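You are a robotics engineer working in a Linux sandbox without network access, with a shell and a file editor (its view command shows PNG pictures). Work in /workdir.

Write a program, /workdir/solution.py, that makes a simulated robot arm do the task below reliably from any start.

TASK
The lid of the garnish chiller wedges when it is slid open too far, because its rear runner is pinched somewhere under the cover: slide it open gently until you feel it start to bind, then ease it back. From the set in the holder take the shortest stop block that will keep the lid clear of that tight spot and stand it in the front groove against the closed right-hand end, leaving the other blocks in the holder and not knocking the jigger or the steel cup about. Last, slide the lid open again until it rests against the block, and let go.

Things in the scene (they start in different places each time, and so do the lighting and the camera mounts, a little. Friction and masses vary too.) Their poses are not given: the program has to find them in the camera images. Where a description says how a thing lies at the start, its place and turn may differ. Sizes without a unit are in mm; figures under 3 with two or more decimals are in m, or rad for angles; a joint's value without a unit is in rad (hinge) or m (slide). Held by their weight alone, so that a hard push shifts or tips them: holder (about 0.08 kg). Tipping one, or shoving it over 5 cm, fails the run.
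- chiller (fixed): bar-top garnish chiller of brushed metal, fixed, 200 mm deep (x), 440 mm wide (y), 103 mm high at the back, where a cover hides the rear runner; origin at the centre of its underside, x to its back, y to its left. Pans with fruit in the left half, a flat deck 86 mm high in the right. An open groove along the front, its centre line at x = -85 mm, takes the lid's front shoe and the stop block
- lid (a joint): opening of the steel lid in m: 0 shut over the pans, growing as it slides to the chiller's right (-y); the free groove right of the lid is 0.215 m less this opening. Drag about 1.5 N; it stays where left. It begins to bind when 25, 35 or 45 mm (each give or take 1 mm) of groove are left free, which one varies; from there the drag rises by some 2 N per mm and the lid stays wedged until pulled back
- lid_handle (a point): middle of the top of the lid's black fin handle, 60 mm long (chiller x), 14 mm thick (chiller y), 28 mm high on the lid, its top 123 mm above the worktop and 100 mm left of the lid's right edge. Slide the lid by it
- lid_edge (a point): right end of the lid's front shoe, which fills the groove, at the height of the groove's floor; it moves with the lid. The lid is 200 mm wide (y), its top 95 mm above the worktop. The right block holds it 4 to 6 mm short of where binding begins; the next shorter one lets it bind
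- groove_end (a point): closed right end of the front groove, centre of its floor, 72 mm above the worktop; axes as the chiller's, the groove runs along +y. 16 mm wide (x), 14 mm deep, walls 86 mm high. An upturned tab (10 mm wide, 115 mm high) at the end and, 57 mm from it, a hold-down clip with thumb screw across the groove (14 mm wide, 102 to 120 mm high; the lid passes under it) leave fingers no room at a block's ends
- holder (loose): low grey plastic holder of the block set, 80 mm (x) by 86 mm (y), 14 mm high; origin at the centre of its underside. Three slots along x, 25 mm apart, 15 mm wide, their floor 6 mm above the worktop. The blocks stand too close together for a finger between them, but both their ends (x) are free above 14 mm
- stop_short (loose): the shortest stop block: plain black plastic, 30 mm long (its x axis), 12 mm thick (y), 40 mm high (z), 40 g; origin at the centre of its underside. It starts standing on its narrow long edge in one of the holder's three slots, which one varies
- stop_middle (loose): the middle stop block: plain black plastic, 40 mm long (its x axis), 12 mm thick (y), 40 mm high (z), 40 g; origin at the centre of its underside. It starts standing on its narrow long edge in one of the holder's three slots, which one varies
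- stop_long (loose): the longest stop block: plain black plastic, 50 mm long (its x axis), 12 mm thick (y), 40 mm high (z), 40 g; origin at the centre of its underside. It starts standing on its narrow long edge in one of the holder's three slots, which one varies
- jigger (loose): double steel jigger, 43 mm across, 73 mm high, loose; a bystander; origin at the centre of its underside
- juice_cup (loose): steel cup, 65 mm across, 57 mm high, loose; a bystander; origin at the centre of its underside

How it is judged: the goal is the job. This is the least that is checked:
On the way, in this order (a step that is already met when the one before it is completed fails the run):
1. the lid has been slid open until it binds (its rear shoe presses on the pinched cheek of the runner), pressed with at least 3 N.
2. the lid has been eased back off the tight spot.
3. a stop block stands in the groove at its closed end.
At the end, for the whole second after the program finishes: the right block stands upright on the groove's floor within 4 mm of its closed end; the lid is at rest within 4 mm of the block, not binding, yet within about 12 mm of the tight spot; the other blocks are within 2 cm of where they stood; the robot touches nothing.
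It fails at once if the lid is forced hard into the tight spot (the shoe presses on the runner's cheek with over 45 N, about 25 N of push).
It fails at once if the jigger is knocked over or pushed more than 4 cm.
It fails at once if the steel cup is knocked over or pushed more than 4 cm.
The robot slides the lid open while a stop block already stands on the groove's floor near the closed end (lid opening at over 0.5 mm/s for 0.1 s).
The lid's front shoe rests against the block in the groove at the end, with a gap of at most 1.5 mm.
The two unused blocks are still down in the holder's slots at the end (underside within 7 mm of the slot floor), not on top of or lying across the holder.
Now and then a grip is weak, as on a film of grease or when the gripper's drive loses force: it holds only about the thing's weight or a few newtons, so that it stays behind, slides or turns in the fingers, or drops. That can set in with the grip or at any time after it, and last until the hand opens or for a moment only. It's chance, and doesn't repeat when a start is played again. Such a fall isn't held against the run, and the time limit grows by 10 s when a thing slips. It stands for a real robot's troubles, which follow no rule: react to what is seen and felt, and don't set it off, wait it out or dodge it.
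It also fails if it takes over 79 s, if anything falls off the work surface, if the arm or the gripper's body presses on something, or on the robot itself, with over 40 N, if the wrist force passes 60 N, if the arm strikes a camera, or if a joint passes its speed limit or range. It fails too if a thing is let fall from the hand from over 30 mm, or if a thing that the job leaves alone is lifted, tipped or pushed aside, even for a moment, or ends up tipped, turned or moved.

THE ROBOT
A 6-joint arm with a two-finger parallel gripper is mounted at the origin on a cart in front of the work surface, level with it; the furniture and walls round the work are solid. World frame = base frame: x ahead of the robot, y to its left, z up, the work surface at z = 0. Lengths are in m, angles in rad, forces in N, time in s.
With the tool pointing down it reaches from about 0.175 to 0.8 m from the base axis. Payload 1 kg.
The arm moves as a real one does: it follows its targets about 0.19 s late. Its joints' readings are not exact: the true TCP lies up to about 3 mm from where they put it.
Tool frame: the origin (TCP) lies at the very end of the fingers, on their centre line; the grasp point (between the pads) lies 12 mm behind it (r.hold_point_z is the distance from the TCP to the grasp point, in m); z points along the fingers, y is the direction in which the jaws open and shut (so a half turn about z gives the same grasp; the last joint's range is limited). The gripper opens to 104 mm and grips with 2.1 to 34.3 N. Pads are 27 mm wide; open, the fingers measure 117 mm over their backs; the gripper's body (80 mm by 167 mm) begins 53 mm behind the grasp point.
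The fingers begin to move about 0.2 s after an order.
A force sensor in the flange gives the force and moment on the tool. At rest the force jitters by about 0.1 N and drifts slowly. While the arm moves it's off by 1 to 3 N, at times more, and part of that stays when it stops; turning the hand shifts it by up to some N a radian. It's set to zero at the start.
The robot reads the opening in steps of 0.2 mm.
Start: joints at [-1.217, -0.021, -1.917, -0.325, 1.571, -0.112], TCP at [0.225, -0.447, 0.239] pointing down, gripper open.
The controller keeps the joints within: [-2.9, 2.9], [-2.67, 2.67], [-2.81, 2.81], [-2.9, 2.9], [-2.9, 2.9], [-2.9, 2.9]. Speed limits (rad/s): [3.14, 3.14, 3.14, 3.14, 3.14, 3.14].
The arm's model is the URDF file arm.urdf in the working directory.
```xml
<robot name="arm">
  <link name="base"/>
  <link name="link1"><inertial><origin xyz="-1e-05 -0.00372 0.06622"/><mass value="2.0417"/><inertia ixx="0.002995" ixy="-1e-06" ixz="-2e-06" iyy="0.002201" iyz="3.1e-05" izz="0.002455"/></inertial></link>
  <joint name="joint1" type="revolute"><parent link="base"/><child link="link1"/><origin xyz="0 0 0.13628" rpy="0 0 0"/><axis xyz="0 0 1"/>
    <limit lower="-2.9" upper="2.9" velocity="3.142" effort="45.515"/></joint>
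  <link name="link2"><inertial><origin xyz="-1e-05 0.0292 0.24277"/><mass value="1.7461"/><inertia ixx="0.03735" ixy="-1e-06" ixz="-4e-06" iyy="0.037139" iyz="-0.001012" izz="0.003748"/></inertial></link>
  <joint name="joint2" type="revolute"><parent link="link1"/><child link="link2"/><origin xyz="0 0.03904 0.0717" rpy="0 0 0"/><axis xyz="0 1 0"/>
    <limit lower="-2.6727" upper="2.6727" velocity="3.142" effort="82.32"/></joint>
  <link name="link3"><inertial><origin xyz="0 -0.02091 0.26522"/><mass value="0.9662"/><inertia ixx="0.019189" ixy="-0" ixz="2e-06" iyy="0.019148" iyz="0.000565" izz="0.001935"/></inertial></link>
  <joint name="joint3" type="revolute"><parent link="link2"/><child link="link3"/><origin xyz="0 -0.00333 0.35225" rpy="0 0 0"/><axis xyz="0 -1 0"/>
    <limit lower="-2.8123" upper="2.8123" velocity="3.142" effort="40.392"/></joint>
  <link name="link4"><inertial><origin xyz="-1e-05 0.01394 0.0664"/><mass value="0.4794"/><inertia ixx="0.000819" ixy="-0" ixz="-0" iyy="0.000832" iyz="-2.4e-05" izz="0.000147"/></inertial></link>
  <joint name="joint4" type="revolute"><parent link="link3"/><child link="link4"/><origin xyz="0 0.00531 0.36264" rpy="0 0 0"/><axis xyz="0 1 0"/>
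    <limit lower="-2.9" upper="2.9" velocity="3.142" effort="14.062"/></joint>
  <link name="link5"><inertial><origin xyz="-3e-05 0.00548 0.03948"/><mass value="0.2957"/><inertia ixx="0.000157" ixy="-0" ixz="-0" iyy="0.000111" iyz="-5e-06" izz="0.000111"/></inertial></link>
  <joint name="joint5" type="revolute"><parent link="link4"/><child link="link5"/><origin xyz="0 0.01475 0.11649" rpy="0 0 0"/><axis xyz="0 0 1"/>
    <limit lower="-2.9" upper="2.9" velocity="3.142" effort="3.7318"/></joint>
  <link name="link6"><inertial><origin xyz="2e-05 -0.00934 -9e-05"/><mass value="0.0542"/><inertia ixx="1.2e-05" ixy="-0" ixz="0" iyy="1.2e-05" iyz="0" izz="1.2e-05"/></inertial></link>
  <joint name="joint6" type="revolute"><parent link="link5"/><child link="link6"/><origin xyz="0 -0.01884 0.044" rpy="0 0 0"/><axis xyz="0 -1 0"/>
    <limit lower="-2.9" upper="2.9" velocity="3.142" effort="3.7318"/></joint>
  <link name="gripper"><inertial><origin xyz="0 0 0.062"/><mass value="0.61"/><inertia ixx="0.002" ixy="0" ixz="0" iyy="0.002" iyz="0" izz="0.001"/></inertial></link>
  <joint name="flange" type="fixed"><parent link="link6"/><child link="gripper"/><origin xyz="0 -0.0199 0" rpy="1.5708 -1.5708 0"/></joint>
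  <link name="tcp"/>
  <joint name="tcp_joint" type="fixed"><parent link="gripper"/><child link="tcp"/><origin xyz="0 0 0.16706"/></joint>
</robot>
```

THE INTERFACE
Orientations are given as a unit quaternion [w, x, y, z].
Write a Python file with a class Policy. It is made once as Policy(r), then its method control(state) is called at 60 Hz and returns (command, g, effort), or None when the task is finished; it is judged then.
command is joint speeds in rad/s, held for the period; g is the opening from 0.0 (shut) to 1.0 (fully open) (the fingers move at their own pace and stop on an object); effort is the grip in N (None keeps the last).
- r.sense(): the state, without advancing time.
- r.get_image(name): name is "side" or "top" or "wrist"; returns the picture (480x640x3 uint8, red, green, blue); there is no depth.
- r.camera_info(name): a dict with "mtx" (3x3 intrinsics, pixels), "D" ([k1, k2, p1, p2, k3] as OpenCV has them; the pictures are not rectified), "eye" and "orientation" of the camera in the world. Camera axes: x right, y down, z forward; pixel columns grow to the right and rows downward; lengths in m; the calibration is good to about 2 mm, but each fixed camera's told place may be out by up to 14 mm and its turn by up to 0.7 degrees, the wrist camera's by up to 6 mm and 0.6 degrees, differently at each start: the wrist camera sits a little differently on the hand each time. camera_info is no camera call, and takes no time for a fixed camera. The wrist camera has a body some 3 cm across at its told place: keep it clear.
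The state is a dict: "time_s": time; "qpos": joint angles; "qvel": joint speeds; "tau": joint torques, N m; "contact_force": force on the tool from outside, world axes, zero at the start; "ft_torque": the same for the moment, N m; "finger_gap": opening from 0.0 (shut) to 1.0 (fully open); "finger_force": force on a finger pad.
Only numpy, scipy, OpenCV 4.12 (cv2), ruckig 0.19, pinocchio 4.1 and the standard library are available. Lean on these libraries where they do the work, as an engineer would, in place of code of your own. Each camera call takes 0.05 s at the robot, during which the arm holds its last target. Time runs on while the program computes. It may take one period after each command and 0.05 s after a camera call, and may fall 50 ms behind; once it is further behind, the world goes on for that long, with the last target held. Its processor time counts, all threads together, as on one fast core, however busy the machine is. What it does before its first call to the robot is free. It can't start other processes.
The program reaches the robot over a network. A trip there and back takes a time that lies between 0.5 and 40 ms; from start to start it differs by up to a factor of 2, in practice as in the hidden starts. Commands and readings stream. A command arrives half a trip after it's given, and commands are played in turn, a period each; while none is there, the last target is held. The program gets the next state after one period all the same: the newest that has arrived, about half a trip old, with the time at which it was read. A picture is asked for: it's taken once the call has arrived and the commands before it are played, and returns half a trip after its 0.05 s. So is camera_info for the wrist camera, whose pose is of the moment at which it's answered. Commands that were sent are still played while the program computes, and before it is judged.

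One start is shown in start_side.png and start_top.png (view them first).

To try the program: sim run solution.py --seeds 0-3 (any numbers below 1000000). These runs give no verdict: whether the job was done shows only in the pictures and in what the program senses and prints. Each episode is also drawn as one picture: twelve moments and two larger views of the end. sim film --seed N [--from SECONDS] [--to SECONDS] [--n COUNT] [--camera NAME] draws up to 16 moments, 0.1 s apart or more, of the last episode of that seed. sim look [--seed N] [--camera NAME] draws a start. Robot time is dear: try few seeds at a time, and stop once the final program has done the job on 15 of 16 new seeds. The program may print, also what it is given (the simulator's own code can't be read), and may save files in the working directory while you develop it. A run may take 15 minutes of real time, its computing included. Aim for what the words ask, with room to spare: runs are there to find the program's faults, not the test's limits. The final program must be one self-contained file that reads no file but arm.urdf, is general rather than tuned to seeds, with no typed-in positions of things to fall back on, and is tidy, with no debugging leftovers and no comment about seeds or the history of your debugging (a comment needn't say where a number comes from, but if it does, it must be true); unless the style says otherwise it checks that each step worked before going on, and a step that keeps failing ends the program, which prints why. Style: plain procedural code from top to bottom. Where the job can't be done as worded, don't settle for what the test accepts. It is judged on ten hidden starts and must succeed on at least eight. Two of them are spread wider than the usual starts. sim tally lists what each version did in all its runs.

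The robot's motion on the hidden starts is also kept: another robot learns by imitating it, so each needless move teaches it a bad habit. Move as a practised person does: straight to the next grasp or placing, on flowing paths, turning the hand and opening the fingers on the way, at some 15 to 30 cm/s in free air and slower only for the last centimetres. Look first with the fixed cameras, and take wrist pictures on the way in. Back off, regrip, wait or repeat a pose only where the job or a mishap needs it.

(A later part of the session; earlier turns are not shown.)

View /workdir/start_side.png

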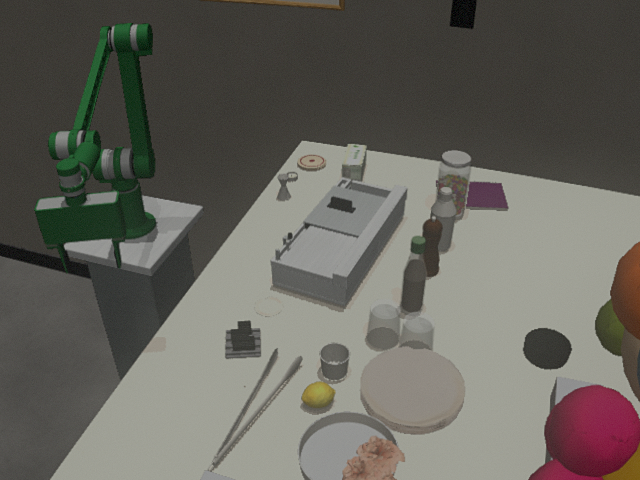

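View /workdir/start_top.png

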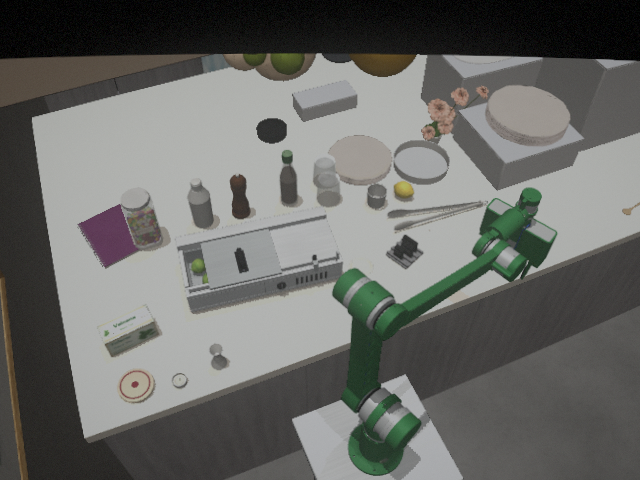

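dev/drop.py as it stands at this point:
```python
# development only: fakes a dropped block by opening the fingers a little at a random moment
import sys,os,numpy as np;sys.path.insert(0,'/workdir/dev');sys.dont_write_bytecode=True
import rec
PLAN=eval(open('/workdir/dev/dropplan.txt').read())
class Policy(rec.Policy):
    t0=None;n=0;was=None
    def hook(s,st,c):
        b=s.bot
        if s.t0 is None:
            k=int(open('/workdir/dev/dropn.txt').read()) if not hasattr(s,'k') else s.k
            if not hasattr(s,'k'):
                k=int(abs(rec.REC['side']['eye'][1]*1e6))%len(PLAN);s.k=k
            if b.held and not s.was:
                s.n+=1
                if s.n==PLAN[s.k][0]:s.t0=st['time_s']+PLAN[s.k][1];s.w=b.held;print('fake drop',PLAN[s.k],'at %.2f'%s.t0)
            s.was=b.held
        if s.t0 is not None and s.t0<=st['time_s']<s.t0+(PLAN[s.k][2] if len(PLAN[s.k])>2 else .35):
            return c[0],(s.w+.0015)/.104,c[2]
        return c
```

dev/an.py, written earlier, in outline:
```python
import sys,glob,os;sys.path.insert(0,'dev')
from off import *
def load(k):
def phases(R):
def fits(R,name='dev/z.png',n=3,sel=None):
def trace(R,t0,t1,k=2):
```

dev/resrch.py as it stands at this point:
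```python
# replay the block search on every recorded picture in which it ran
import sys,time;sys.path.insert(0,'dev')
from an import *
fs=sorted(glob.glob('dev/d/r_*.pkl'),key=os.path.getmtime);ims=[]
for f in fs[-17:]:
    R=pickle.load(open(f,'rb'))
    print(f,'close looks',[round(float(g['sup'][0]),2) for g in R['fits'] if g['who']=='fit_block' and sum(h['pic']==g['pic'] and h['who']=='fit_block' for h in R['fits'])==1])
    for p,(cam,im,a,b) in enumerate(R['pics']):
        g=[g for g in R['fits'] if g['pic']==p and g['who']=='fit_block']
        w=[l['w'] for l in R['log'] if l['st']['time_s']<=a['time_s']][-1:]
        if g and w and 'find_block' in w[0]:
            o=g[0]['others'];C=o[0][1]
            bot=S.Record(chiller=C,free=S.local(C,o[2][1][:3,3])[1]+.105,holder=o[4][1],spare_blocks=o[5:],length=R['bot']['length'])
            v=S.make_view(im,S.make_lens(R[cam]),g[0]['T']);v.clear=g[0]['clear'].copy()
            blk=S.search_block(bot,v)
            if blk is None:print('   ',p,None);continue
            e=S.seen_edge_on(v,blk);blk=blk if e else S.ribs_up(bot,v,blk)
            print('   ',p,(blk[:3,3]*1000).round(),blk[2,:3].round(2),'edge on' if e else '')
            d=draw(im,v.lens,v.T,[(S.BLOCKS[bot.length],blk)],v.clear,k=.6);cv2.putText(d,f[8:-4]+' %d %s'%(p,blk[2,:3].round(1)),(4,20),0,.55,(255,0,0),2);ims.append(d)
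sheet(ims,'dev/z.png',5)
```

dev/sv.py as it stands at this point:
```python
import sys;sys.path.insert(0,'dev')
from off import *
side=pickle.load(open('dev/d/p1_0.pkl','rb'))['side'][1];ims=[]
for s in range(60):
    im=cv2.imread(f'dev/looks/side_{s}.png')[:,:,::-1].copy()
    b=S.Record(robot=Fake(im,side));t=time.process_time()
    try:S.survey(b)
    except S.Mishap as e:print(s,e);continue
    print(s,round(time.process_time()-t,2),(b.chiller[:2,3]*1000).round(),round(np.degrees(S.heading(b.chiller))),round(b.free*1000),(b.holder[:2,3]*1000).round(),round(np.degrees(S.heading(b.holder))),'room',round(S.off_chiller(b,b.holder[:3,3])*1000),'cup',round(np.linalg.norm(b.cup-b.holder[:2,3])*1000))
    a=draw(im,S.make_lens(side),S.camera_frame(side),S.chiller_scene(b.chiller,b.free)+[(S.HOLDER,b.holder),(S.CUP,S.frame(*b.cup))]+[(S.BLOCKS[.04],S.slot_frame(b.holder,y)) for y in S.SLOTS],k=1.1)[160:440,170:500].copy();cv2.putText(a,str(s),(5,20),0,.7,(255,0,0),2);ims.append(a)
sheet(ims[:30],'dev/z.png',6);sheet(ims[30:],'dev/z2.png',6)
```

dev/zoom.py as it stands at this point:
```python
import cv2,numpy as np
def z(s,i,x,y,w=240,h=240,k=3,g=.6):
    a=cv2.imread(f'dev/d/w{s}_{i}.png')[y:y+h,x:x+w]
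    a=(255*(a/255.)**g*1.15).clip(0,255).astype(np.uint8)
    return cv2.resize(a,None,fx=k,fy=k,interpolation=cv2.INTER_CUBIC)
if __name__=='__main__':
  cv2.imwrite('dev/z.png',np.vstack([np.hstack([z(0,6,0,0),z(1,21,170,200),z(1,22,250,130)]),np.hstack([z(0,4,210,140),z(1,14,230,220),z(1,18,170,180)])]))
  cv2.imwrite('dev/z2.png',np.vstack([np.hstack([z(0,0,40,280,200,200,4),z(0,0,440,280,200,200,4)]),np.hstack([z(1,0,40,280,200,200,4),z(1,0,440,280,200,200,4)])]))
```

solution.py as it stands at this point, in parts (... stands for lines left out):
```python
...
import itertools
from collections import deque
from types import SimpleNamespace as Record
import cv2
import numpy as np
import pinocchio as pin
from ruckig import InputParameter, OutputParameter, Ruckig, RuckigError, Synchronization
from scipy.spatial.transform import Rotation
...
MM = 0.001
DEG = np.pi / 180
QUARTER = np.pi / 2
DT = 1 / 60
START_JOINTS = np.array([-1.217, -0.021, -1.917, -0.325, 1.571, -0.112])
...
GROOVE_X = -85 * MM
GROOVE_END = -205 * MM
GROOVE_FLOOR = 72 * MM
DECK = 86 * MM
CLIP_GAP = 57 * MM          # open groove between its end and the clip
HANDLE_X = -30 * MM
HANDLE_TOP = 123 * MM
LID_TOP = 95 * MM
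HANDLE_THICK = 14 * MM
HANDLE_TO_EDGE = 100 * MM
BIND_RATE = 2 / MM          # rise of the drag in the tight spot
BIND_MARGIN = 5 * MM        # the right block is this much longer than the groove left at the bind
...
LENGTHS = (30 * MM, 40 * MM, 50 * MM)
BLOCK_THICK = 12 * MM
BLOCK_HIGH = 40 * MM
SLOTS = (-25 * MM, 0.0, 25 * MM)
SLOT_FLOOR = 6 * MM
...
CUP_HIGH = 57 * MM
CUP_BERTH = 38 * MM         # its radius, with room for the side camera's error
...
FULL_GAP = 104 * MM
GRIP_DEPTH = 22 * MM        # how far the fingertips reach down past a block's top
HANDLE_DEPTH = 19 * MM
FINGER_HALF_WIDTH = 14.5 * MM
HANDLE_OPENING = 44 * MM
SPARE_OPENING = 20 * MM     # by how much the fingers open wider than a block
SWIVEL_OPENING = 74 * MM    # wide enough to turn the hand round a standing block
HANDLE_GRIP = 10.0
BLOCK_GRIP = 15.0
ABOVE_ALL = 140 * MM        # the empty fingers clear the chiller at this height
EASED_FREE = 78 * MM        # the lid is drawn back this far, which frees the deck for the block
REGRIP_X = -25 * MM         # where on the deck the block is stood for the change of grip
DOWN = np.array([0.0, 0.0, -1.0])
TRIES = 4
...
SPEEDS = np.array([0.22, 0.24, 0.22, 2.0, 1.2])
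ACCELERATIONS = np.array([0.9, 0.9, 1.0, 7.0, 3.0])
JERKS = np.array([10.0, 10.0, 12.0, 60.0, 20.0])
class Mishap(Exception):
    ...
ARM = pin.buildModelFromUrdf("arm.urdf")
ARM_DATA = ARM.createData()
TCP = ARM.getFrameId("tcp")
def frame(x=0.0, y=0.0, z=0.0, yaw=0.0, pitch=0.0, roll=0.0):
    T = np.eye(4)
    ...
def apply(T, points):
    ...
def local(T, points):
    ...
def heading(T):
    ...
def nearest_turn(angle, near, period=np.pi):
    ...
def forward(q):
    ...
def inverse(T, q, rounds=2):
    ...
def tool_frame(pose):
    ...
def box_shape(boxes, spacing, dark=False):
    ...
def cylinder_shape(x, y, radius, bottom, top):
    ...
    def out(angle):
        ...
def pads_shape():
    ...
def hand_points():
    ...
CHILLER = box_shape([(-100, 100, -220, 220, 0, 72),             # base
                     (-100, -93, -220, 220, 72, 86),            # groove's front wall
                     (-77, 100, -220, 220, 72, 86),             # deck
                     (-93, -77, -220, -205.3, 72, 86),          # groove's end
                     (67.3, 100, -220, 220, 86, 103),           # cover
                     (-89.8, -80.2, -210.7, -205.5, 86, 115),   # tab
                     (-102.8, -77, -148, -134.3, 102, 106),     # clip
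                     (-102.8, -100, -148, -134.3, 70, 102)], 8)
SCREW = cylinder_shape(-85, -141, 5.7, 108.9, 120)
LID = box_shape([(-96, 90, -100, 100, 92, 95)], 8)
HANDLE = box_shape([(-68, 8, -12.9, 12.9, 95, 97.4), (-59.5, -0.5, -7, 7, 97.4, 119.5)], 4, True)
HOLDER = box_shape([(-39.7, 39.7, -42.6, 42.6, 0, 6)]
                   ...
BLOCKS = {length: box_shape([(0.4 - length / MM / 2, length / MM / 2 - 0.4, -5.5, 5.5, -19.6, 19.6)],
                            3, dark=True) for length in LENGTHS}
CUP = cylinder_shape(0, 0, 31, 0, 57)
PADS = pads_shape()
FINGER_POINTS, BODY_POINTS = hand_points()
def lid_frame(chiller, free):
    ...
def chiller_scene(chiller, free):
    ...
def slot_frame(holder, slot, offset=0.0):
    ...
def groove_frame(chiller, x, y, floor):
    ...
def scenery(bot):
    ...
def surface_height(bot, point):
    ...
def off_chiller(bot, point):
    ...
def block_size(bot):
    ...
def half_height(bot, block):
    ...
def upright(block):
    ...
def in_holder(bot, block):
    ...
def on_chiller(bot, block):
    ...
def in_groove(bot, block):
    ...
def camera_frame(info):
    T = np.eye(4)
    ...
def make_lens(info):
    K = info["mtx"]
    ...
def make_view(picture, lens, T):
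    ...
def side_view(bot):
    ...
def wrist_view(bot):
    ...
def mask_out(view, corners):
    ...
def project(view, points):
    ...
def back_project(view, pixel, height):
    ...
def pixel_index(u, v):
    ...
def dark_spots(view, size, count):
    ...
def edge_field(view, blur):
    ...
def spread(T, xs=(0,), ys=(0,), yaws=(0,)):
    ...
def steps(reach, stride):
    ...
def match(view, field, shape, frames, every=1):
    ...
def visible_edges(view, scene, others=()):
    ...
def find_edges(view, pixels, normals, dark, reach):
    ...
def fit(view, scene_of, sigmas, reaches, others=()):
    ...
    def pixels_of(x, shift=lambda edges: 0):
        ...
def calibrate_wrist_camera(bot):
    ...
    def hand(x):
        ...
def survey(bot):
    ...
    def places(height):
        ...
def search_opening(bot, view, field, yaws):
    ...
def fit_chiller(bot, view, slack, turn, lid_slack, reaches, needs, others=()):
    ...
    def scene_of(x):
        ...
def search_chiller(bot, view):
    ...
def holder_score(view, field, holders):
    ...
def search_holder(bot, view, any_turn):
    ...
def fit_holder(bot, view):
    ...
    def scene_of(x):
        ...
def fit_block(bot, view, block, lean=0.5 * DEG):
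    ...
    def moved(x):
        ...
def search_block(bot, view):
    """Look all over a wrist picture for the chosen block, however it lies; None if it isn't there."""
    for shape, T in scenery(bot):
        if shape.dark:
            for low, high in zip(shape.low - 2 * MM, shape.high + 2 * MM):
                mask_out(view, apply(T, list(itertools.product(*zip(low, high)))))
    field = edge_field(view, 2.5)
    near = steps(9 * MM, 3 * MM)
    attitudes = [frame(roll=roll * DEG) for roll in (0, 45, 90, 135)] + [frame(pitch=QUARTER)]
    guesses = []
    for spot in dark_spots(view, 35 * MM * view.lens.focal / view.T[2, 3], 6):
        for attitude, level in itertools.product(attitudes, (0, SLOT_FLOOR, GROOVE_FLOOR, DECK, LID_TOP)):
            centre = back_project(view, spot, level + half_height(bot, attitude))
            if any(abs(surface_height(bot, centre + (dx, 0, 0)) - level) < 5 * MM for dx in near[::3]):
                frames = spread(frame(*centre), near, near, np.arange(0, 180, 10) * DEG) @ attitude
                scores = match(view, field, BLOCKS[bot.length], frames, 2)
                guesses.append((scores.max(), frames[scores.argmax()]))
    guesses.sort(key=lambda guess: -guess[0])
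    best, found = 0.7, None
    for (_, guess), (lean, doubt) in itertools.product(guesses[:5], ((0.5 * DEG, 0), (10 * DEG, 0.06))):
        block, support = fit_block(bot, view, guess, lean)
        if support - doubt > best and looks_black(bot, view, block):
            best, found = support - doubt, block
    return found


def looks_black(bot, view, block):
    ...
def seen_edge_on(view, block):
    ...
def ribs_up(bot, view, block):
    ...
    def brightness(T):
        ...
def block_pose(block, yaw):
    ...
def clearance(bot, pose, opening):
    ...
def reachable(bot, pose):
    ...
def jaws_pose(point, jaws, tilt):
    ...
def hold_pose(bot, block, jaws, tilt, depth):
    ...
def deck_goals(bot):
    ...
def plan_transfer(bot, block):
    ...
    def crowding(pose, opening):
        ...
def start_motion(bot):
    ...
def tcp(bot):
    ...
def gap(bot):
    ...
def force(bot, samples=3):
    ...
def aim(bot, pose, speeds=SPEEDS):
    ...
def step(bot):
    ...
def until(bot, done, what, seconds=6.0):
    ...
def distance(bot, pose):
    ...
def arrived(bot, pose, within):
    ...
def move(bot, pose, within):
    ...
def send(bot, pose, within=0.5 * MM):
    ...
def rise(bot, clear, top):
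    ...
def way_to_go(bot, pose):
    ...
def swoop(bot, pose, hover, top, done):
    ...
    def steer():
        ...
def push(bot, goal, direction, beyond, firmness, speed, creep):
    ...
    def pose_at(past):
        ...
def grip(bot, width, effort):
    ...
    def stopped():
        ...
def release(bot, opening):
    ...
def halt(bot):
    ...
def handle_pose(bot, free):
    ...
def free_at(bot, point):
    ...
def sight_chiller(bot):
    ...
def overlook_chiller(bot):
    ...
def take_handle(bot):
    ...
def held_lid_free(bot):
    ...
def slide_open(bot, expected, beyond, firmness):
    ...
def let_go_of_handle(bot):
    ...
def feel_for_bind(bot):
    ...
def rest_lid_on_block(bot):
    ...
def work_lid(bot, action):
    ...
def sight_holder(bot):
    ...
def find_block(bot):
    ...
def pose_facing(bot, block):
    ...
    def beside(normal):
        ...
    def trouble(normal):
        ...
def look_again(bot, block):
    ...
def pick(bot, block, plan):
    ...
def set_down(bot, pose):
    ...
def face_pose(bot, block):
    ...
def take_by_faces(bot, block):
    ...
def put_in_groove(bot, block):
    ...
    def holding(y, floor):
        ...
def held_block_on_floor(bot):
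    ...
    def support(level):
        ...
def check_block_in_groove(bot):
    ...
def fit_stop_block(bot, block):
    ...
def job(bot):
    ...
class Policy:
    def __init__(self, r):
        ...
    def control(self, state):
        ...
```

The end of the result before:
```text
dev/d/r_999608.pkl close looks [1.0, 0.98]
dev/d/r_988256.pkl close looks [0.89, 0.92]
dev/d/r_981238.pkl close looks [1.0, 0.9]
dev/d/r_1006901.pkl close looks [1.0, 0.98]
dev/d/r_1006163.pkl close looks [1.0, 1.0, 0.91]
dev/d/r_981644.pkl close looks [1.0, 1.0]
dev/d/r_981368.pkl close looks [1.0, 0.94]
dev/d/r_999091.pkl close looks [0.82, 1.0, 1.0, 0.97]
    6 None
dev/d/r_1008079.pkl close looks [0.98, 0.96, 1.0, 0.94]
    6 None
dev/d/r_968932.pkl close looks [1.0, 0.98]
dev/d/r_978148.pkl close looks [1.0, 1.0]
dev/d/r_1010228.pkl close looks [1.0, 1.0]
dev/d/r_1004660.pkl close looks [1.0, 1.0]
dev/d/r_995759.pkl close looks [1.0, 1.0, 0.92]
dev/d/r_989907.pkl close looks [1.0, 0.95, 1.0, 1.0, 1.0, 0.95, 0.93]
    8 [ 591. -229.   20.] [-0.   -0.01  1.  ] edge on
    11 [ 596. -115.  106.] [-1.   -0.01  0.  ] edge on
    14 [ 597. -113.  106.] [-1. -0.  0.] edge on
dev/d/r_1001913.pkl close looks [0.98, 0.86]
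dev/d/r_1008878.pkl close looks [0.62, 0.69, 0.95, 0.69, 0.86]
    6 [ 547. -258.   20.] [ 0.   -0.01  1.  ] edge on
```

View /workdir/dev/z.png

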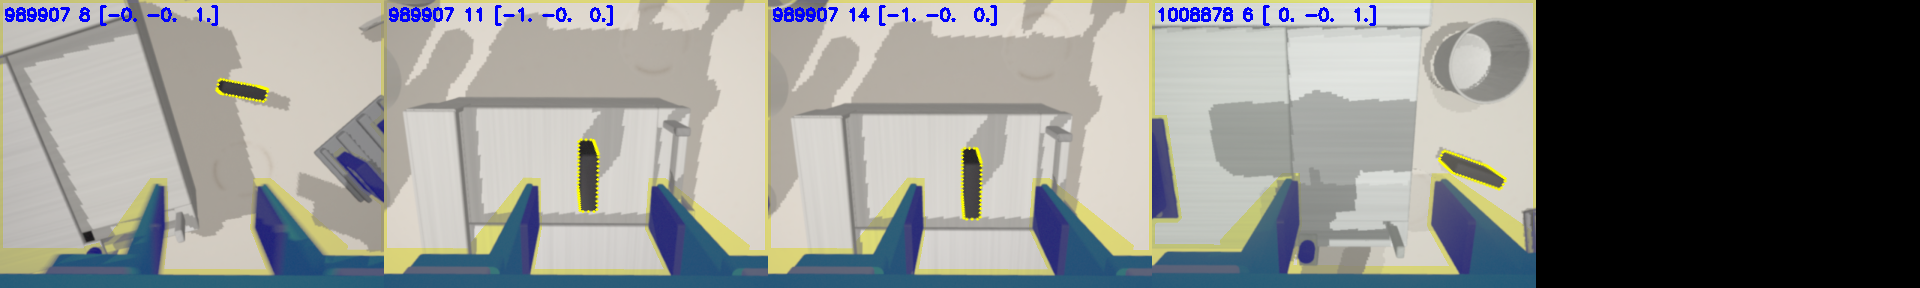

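```bash
cd /workdir && export OMP_NUM_THREADS=1 OPENBLAS_NUM_THREADS=1; python3 - <<'E'
s=open('solution.py').read()
a='''    attitudes = [frame(roll=roll * DEG) for roll in (0, 45, 90, 135)] + [frame(pitch=QUARTER)]
'''
b='''    attitudes = [frame(roll=roll * DEG) for roll in (0, 45, 90, 135)]
    if bot.length != BLOCK_HIGH:        # a square block has the same outline on its end
        attitudes.append(frame(pitch=QUARTER))
'''
assert a in s
open('solution.py','w').write(s.replace(a,b))
s=open('dev/resrch.py').read()
s=s.replace("if g and w and 'find_block' in w[0]:","if g and g[0]['T'][2,3]>.29 and len([h for h in R['fits'] if h['who']=='fit_block'])>2:").replace("k=.6","k=.5").replace("'dev/z.png',5","'dev/z.png',6")
open('dev/resrch.py','w').write(s)
E
python3 dev/resrch.py | grep -v close
```

View /workdir/dev/z.png

```text
    7 [ 606. -120.  106.] [ 0. -0.  1.] edge on
    8 [ 606. -120.  106.] [ 0. -0.  1.] edge on
    6 None
    7 [ 624. -109.    6.] [-0.  1. -0.] 
    9 [659. -36.  92.] [-0.  1.  0.] 
    11 [659. -36. 106.] [ 0. -0.  1.] 
    6 None
    7 [ 571. -170.   20.] [-0. -0.  1.] edge on
    9 [ 571. -170.   20.] [ 0. -0.  1.] edge on
    11 [ 596. -103.  106.] [ 0. -0.  1.] edge on
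    7 [ 520. -110.   92.] [ 0. -0.  1.] edge on
    8 [ 591. -229.   20.] [-0.   -0.01  1.  ] edge on
    9 [ 591. -228.   20.] [1.   0.01 0.  ] 
    11 [ 596. -115.  106.] [ 0.   -0.01  1.  ] edge on
    12 [ 596. -116.  106.] [1.   0.01 0.  ] 
    14 [ 597. -113.  106.] [ 0. -0.  1.] edge on
    15 [ 596. -113.  105.] [-0.    0.01  1.  ] 
    6 [ 547. -258.   20.] [ 0.   -0.01  1.  ] edge on
    7 [ 547. -258.   20.] [-0.  0. -1.]
```

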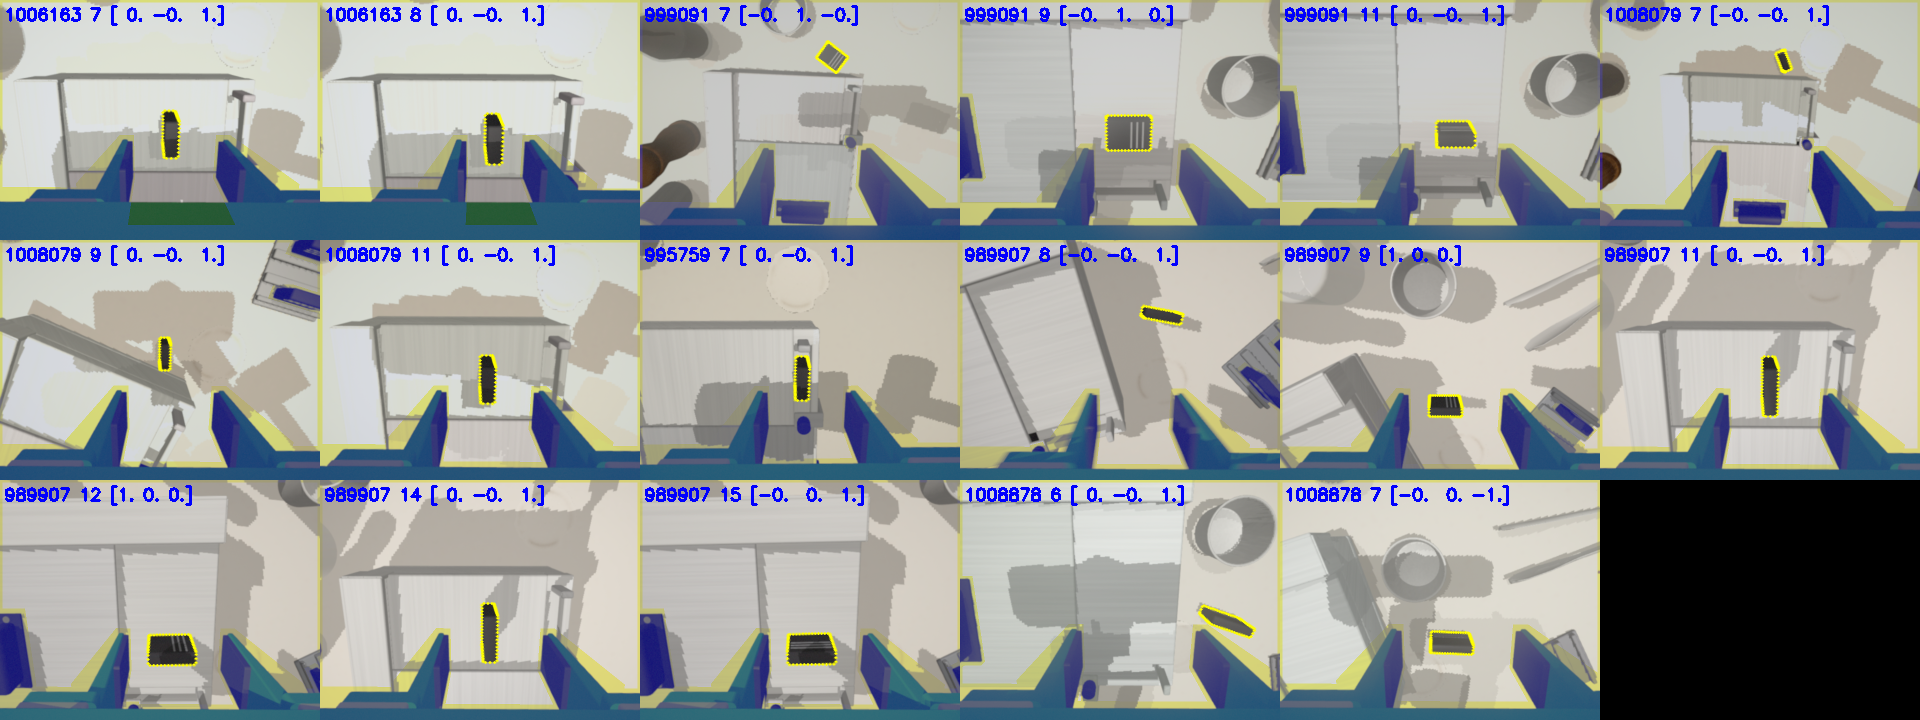

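```bash
cd /workdir && export OMP_NUM_THREADS=1 OPENBLAS_NUM_THREADS=1; echo "[(2,1.3)]" > dev/dropplan.txt && sim run dev/drop.py --seeds 13 2>&1 | tail -20; python3 - <<'E'
import sys;sys.path.insert(0,'dev')
import an
R=an.load('-1');an.phases(R);an.best(R,'dev/z2.png',4,6)
E
sed -i 's/(s.w+.0015)/(s.w+(PLAN[s.k][3] if len(PLAN[s.k])>3 else .0015))/' dev/drop.py; echo "[(1,0.7,0.3,0.008)]" > dev/dropplan.txt && sim run dev/drop.py --seeds 14 2>&1 | tail -20; python3 dev/an.py -1 | head -24
```

View /workdir/dev/z2.png

```text
seed 13: ran (27.69 s, 0.29 s of it while the program computed)
  peaks (forces smoothed over 0.04 s; joint_speed as a share of its limit): {'wrist_N': 12.23, 'joint_speed': 0.64}
  printed:
    the lid binds with 44.4 mm of groove free: taking the 50 mm block
    fake drop (2, 1.3) at 11.85
    trying the block again: the fingers lost their hold
    the lid rests on the block with 49.7 mm of groove free
    done
    weak/lost from 10.70 to 10.97 (17 ticks) ['fit_stop_block/set_down/rise']
    min supports [('brate', 0.97), ('chill', 0.65), ('chill', 0.76), ('chill', 0.82), ('holde', 0.81), ('holde', 1.0), ('holde', 0.83), ('holde', 1.0), ('block', 1.0), ('chill', 0.83), ('block', 0.98), ('chill', 0.8), ('chill', 0.79)]
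    rec r_1008878
seed 13 drawn, picture: /workdir/pics/film_25_13.png
1 run
  0.00 sight_chiller/swoop [ 224.1 -444.5  235.1] [0. 0. 0.] gap 104.0
  2.62 work_lid/take_handle/swoop [537.4  12.7 229.4] [ 1.3 -2.7  0.4] gap 44.0
  3.64 work_lid/take_handle/grip [606.3 119.2 112. ] [ 1.4 -3.8 -0.6] gap 44.0
  4.04 work_lid/feel_for_bind/slide_open/push [607.1 117.2 104.3] [-2.1 -3.2  3. ] gap 13.9
  6.03 work_lid/feel_for_bind/move [593.4 -29.7 104.2] [-0.4  3.   6.3] gap 14.1
  6.61 work_lid/feel_for_bind/let_go_of_handle/release [595.6  -6.9 104. ] [ 4.  -5.3  1.9] gap 14.1
  6.84 work_lid/feel_for_bind/let_go_of_handle/rise [595.7   5.  103. ] [ 1.2 -4.  -0. ] gap 17.3
  7.11 sight_holder/swoop [594.3   8.2 104.3] [ 1.9 -3.6 -0.7] gap 43.8
  8.78 sight_holder [ 473.3 -308.3  160.6] [0.1 2.1 0.8] gap 70.1
  8.87 fit_stop_block/pick/swoop [ 464.4 -330.   160.7] [-0.4  0.3  0.5] gap 70.1
 10.18 fit_stop_block/pick/grip [ 454.3 -398.3   27.7] [ 0.9  1.8 -0.2] gap 70.1
 10.55 fit_stop_block/set_down/rise [ 454.7 -398.    24.4] [0.  1.8 1.4] gap 50.1
 10.90 fit_stop_block/set_down/swoop [ 453.7 -395.9   34.5] [ 0.9  1.6 -1.4] gap 50.1
 10.98 fit_stop_block/halt [ 453.7 -396.2   47.9] [ 0.7  1.  -1.1] gap 43.6
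 11.62 fit_stop_block/find_block/release [ 456.3 -395.9  101.6] [0.8 1.2 0.2] gap 0.4
 11.83 fit_stop_block/find_block/rise [ 454.3 -397.9   88.3] [0.8 1.7 0.1] gap 1.5
 12.23 fit_stop_block/find_block/move [ 453.7 -396.5  104.4] [0.6 1.8 0.2] gap 52.2
 12.68 fit_stop_block/pick/swoop [ 454.9 -396.6  157.2] [ 0.9  0.9 -0.2] gap 69.9
 13.88 fit_stop_block/pick/grip [ 454.5 -397.2   27.5] [0.8 1.2 0.9] gap 70.1
 14.24 fit_stop_block/set_down/rise [ 453.6 -397.9   24.5] [0.8 1.6 1.2] gap 50.1
 14.59 fit_stop_block/set_down/swoop [ 451.2 -397.    34.3] [ 1.9  1.3 -1.8] gap 50.1
 15.89 fit_stop_block/set_down/push [ 571.4 -173.2  158. ] [ 1.8 -1.6 -0.2] gap 50.1
 16.93 fit_stop_block/set_down/release [ 587.8 -143.5  104.4] [ 1.6 -3.1  2.9] gap 50.1
 17.16 fit_stop_block/take_by_faces/move [ 588.  -143.5  103.9] [ 1.3 -3.1  0. ] gap 53.3
 18.42 fit_stop_block/take_by_faces/grip [ 587.1 -144.   103.3] [2.  2.7 0.3] gap 74.1
 18.93 fit_stop_block/put_in_groove/rise [ 587.4 -143.3  103.6] [ 1.6  2.2 -0.7] gap 12.0
 19.00 fit_stop_block/put_in_groove/move [ 587.5 -143.2  103.7] [ 1.4  2.  -0.2] gap 12.0
 19.87 fit_stop_block/put_in_groove/push [ 529.2 -138.5  110.8] [ 1.4  1.8 -0.1] gap 12.0
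 21.32 fit_stop_block/put_in_groove/send [ 527.6 -140.9   89.5] [0.2 5.8 3.3] gap 12.0
 21.47 fit_stop_block/put_in_groove/release [ 527.6 -140.9   89.5] [-2.5  8.8  5.5] gap 12.0
 21.68 fit_stop_block/check_block_in_groove/rise [ 527.5 -141.7   89.5] [2.7 2.3 0.6] gap 13.1
 22.00 work_lid/take_handle/swoop [ 526.3 -142.1   96.8] [ 2.   2.2 -0.2] gap 43.8
 23.62 work_lid/take_handle/grip [596.7   5.3 113. ] [ 1.5 -3.7  0.1] gap 44.0
 24.02 work_lid/rest_lid_on_block/slide_open/push [596.8   3.1 104.3] [ 1.1 -4.4  0.9] gap 13.9
 25.19 work_lid/rest_lid_on_block/send [594.5 -22.  104.2] [-3.2  2.2  7.6] gap 14.1
 25.39 work_lid/rest_lid_on_block/let_go_of_handle/release [594.5 -22.  104.1] [-3.4  4.6  7.2] gap 14.1
 25.62 work_lid/rest_lid_on_block/let_go_of_handle/rise [594.  -23.3 103.8] [ 1.4 -4.5 -0.5] gap 17.3
 25.89 work_lid/rest_lid_on_block/move [591.9 -24.1 104.8] [ 1.3 -3.7 -0.5] gap 43.8
slow ticks [(0.0, 459), (2.6, 62), (3.4, 25), (8.8, 36), (8.8, 22), (8.9, 13), (9.6, 34), (12.7, 55), (13.4, 56), (18.3, 30), (22.0, 16), (23.3, 29)]
6 t 12.7 fit_holder [0.92] [ 451.1 -373.4    0.2] [0. 0. 1.]
7 t 13.4 fit_holder [0.87] [ 451.  -372.9    0. ] [0. 0. 1.]
8 t 18.3 fit_block [1.0, 0.83] [ 587.9 -143.3  106.9] [-0.   -0.01  1.  ]
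9 t 22.0 fit_block [0.98] [ 527.8 -140.3   92.3] [-0.   -0.02  1.  ]
10 t 23.3 fit_chiller [0.8] [629.   30.3  -0.4] [0. 0. 1.]
11 t 26.3 fit_chiller [0.79] [629.1  30.3  -0.4] [0. 0. 1.]
seed 14: ran (26.55 s, 0.27 s of it while the program computed)
  peaks (forces smoothed over 0.04 s; joint_speed as a share of its limit): {'wrist_N': 16.09, 'joint_speed': 0.63}
  printed:
    fake drop (1, 0.7, 0.3, 0.008) at 4.91
    trying the lid again: the fingers lost their hold
    the lid binds with 36.1 mm of groove free: taking the 40 mm block
    the lid rests on the block with 39.7 mm of groove free
    done
    weak/lost from 5.14 to 5.17 (3 ticks) ['work_lid/feel_for_bind/slide_open/push']
    min supports [('brate', 0.91), ('chill', 0.82), ('chill', 0.81), ('chill', 0.9), ('chill', 0.82), ('holde', 0.64), ('holde', 0.97), ('block', 1.0), ('chill', 0.58), ('block', 1.0), ('chill', 0.8), ('chill', 0.67)]
    rec r_1013548
seed 14 drawn, picture: /workdir/pics/film_26_14.png
1 run
  0.00 sight_chiller/swoop [ 224.1 -444.5  235.1] [0. 0. 0.] gap 104.0
  2.70 work_lid/take_handle/swoop [494.9  23.2 229.2] [ 0.5 -0.9  0.8] gap 44.0
  3.79 work_lid/take_handle/grip [543.  160.6 111.5] [1.5 0.3 0.1] gap 44.0
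  4.21 work_lid/feel_for_bind/slide_open/push [543.9 157.9 103.1] [-3.2  0.3  4.3] gap 13.9
  5.19 work_lid/release [557.   70.8 102.6] [1.1 1.8 0.5] gap 19.0
  5.22 work_lid/move [557.2  68.9 102.6] [ 2.3  2.5 -0.1] gap 20.6
  5.92 work_lid/take_handle/swoop [557.   70.4 154.6] [ 0.2  0.1 -0.2] gap 44.0
  6.61 work_lid/take_handle/grip [556.7  71.8 110.9] [1.  0.3 0.8] gap 44.0
  7.03 work_lid/feel_for_bind/slide_open/push [557.6  65.5 103.7] [-0.2 -0.4  1.3] gap 13.9
  8.66 work_lid/feel_for_bind/move [561.1  42.1 103.6] [-6.6  5.6  8.7] gap 14.1
  9.31 work_lid/feel_for_bind/let_go_of_handle/release [556.6  73.3 103.4] [-9. -2. 10.] gap 14.1
  9.54 work_lid/feel_for_bind/let_go_of_handle/rise [555.2  82.1 103.1] [ 1.  -0.1 -0.1] gap 16.2
  9.81 sight_holder/swoop [552.3  86.7 104. ] [ 0.8  0.2 -1. ] gap 43.8
 11.38 sight_holder [ 445.5 -202.4  160.1] [-0.  -0.1  1.2] gap 60.0
 11.47 fit_stop_block/pick/swoop [ 436.6 -224.4  160. ] [ 0.2  0.5 -0.5] gap 60.0
 12.66 fit_stop_block/pick/grip [ 395.6 -245.1   27.3] [ 0.1 -0.1  0.7] gap 60.0
 13.03 fit_stop_block/set_down/rise [ 395.3 -245.3   24.4] [-0.7  0.9  1.5] gap 40.0
 13.38 fit_stop_block/set_down/swoop [ 393.6 -243.6   34.2] [-0.4  0.6 -2.1] gap 40.0
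 14.44 fit_stop_block/set_down/push [550.1 -91.4 157.2] [-0.3  0.6  0.1] gap 40.0
 15.43 fit_stop_block/set_down/release [581.3 -61.6 104.5] [-0.7  0.3  2.1] gap 40.0
 15.66 fit_stop_block/take_by_faces/move [581.8 -61.8 104.1] [0.8 0.5 1. ] gap 42.1
 16.92 fit_stop_block/take_by_faces/grip [580.5 -62.6 102.9] [ 0.2 -0.5  1.1] gap 74.1
 17.43 fit_stop_block/put_in_groove/rise [580.7 -61.6 102.9] [-0.1  0.5  0.6] gap 12.0
 17.55 fit_stop_block/put_in_groove/move [580.7 -61.6 102.9] [0.1 0.4 0.5] gap 12.0
```

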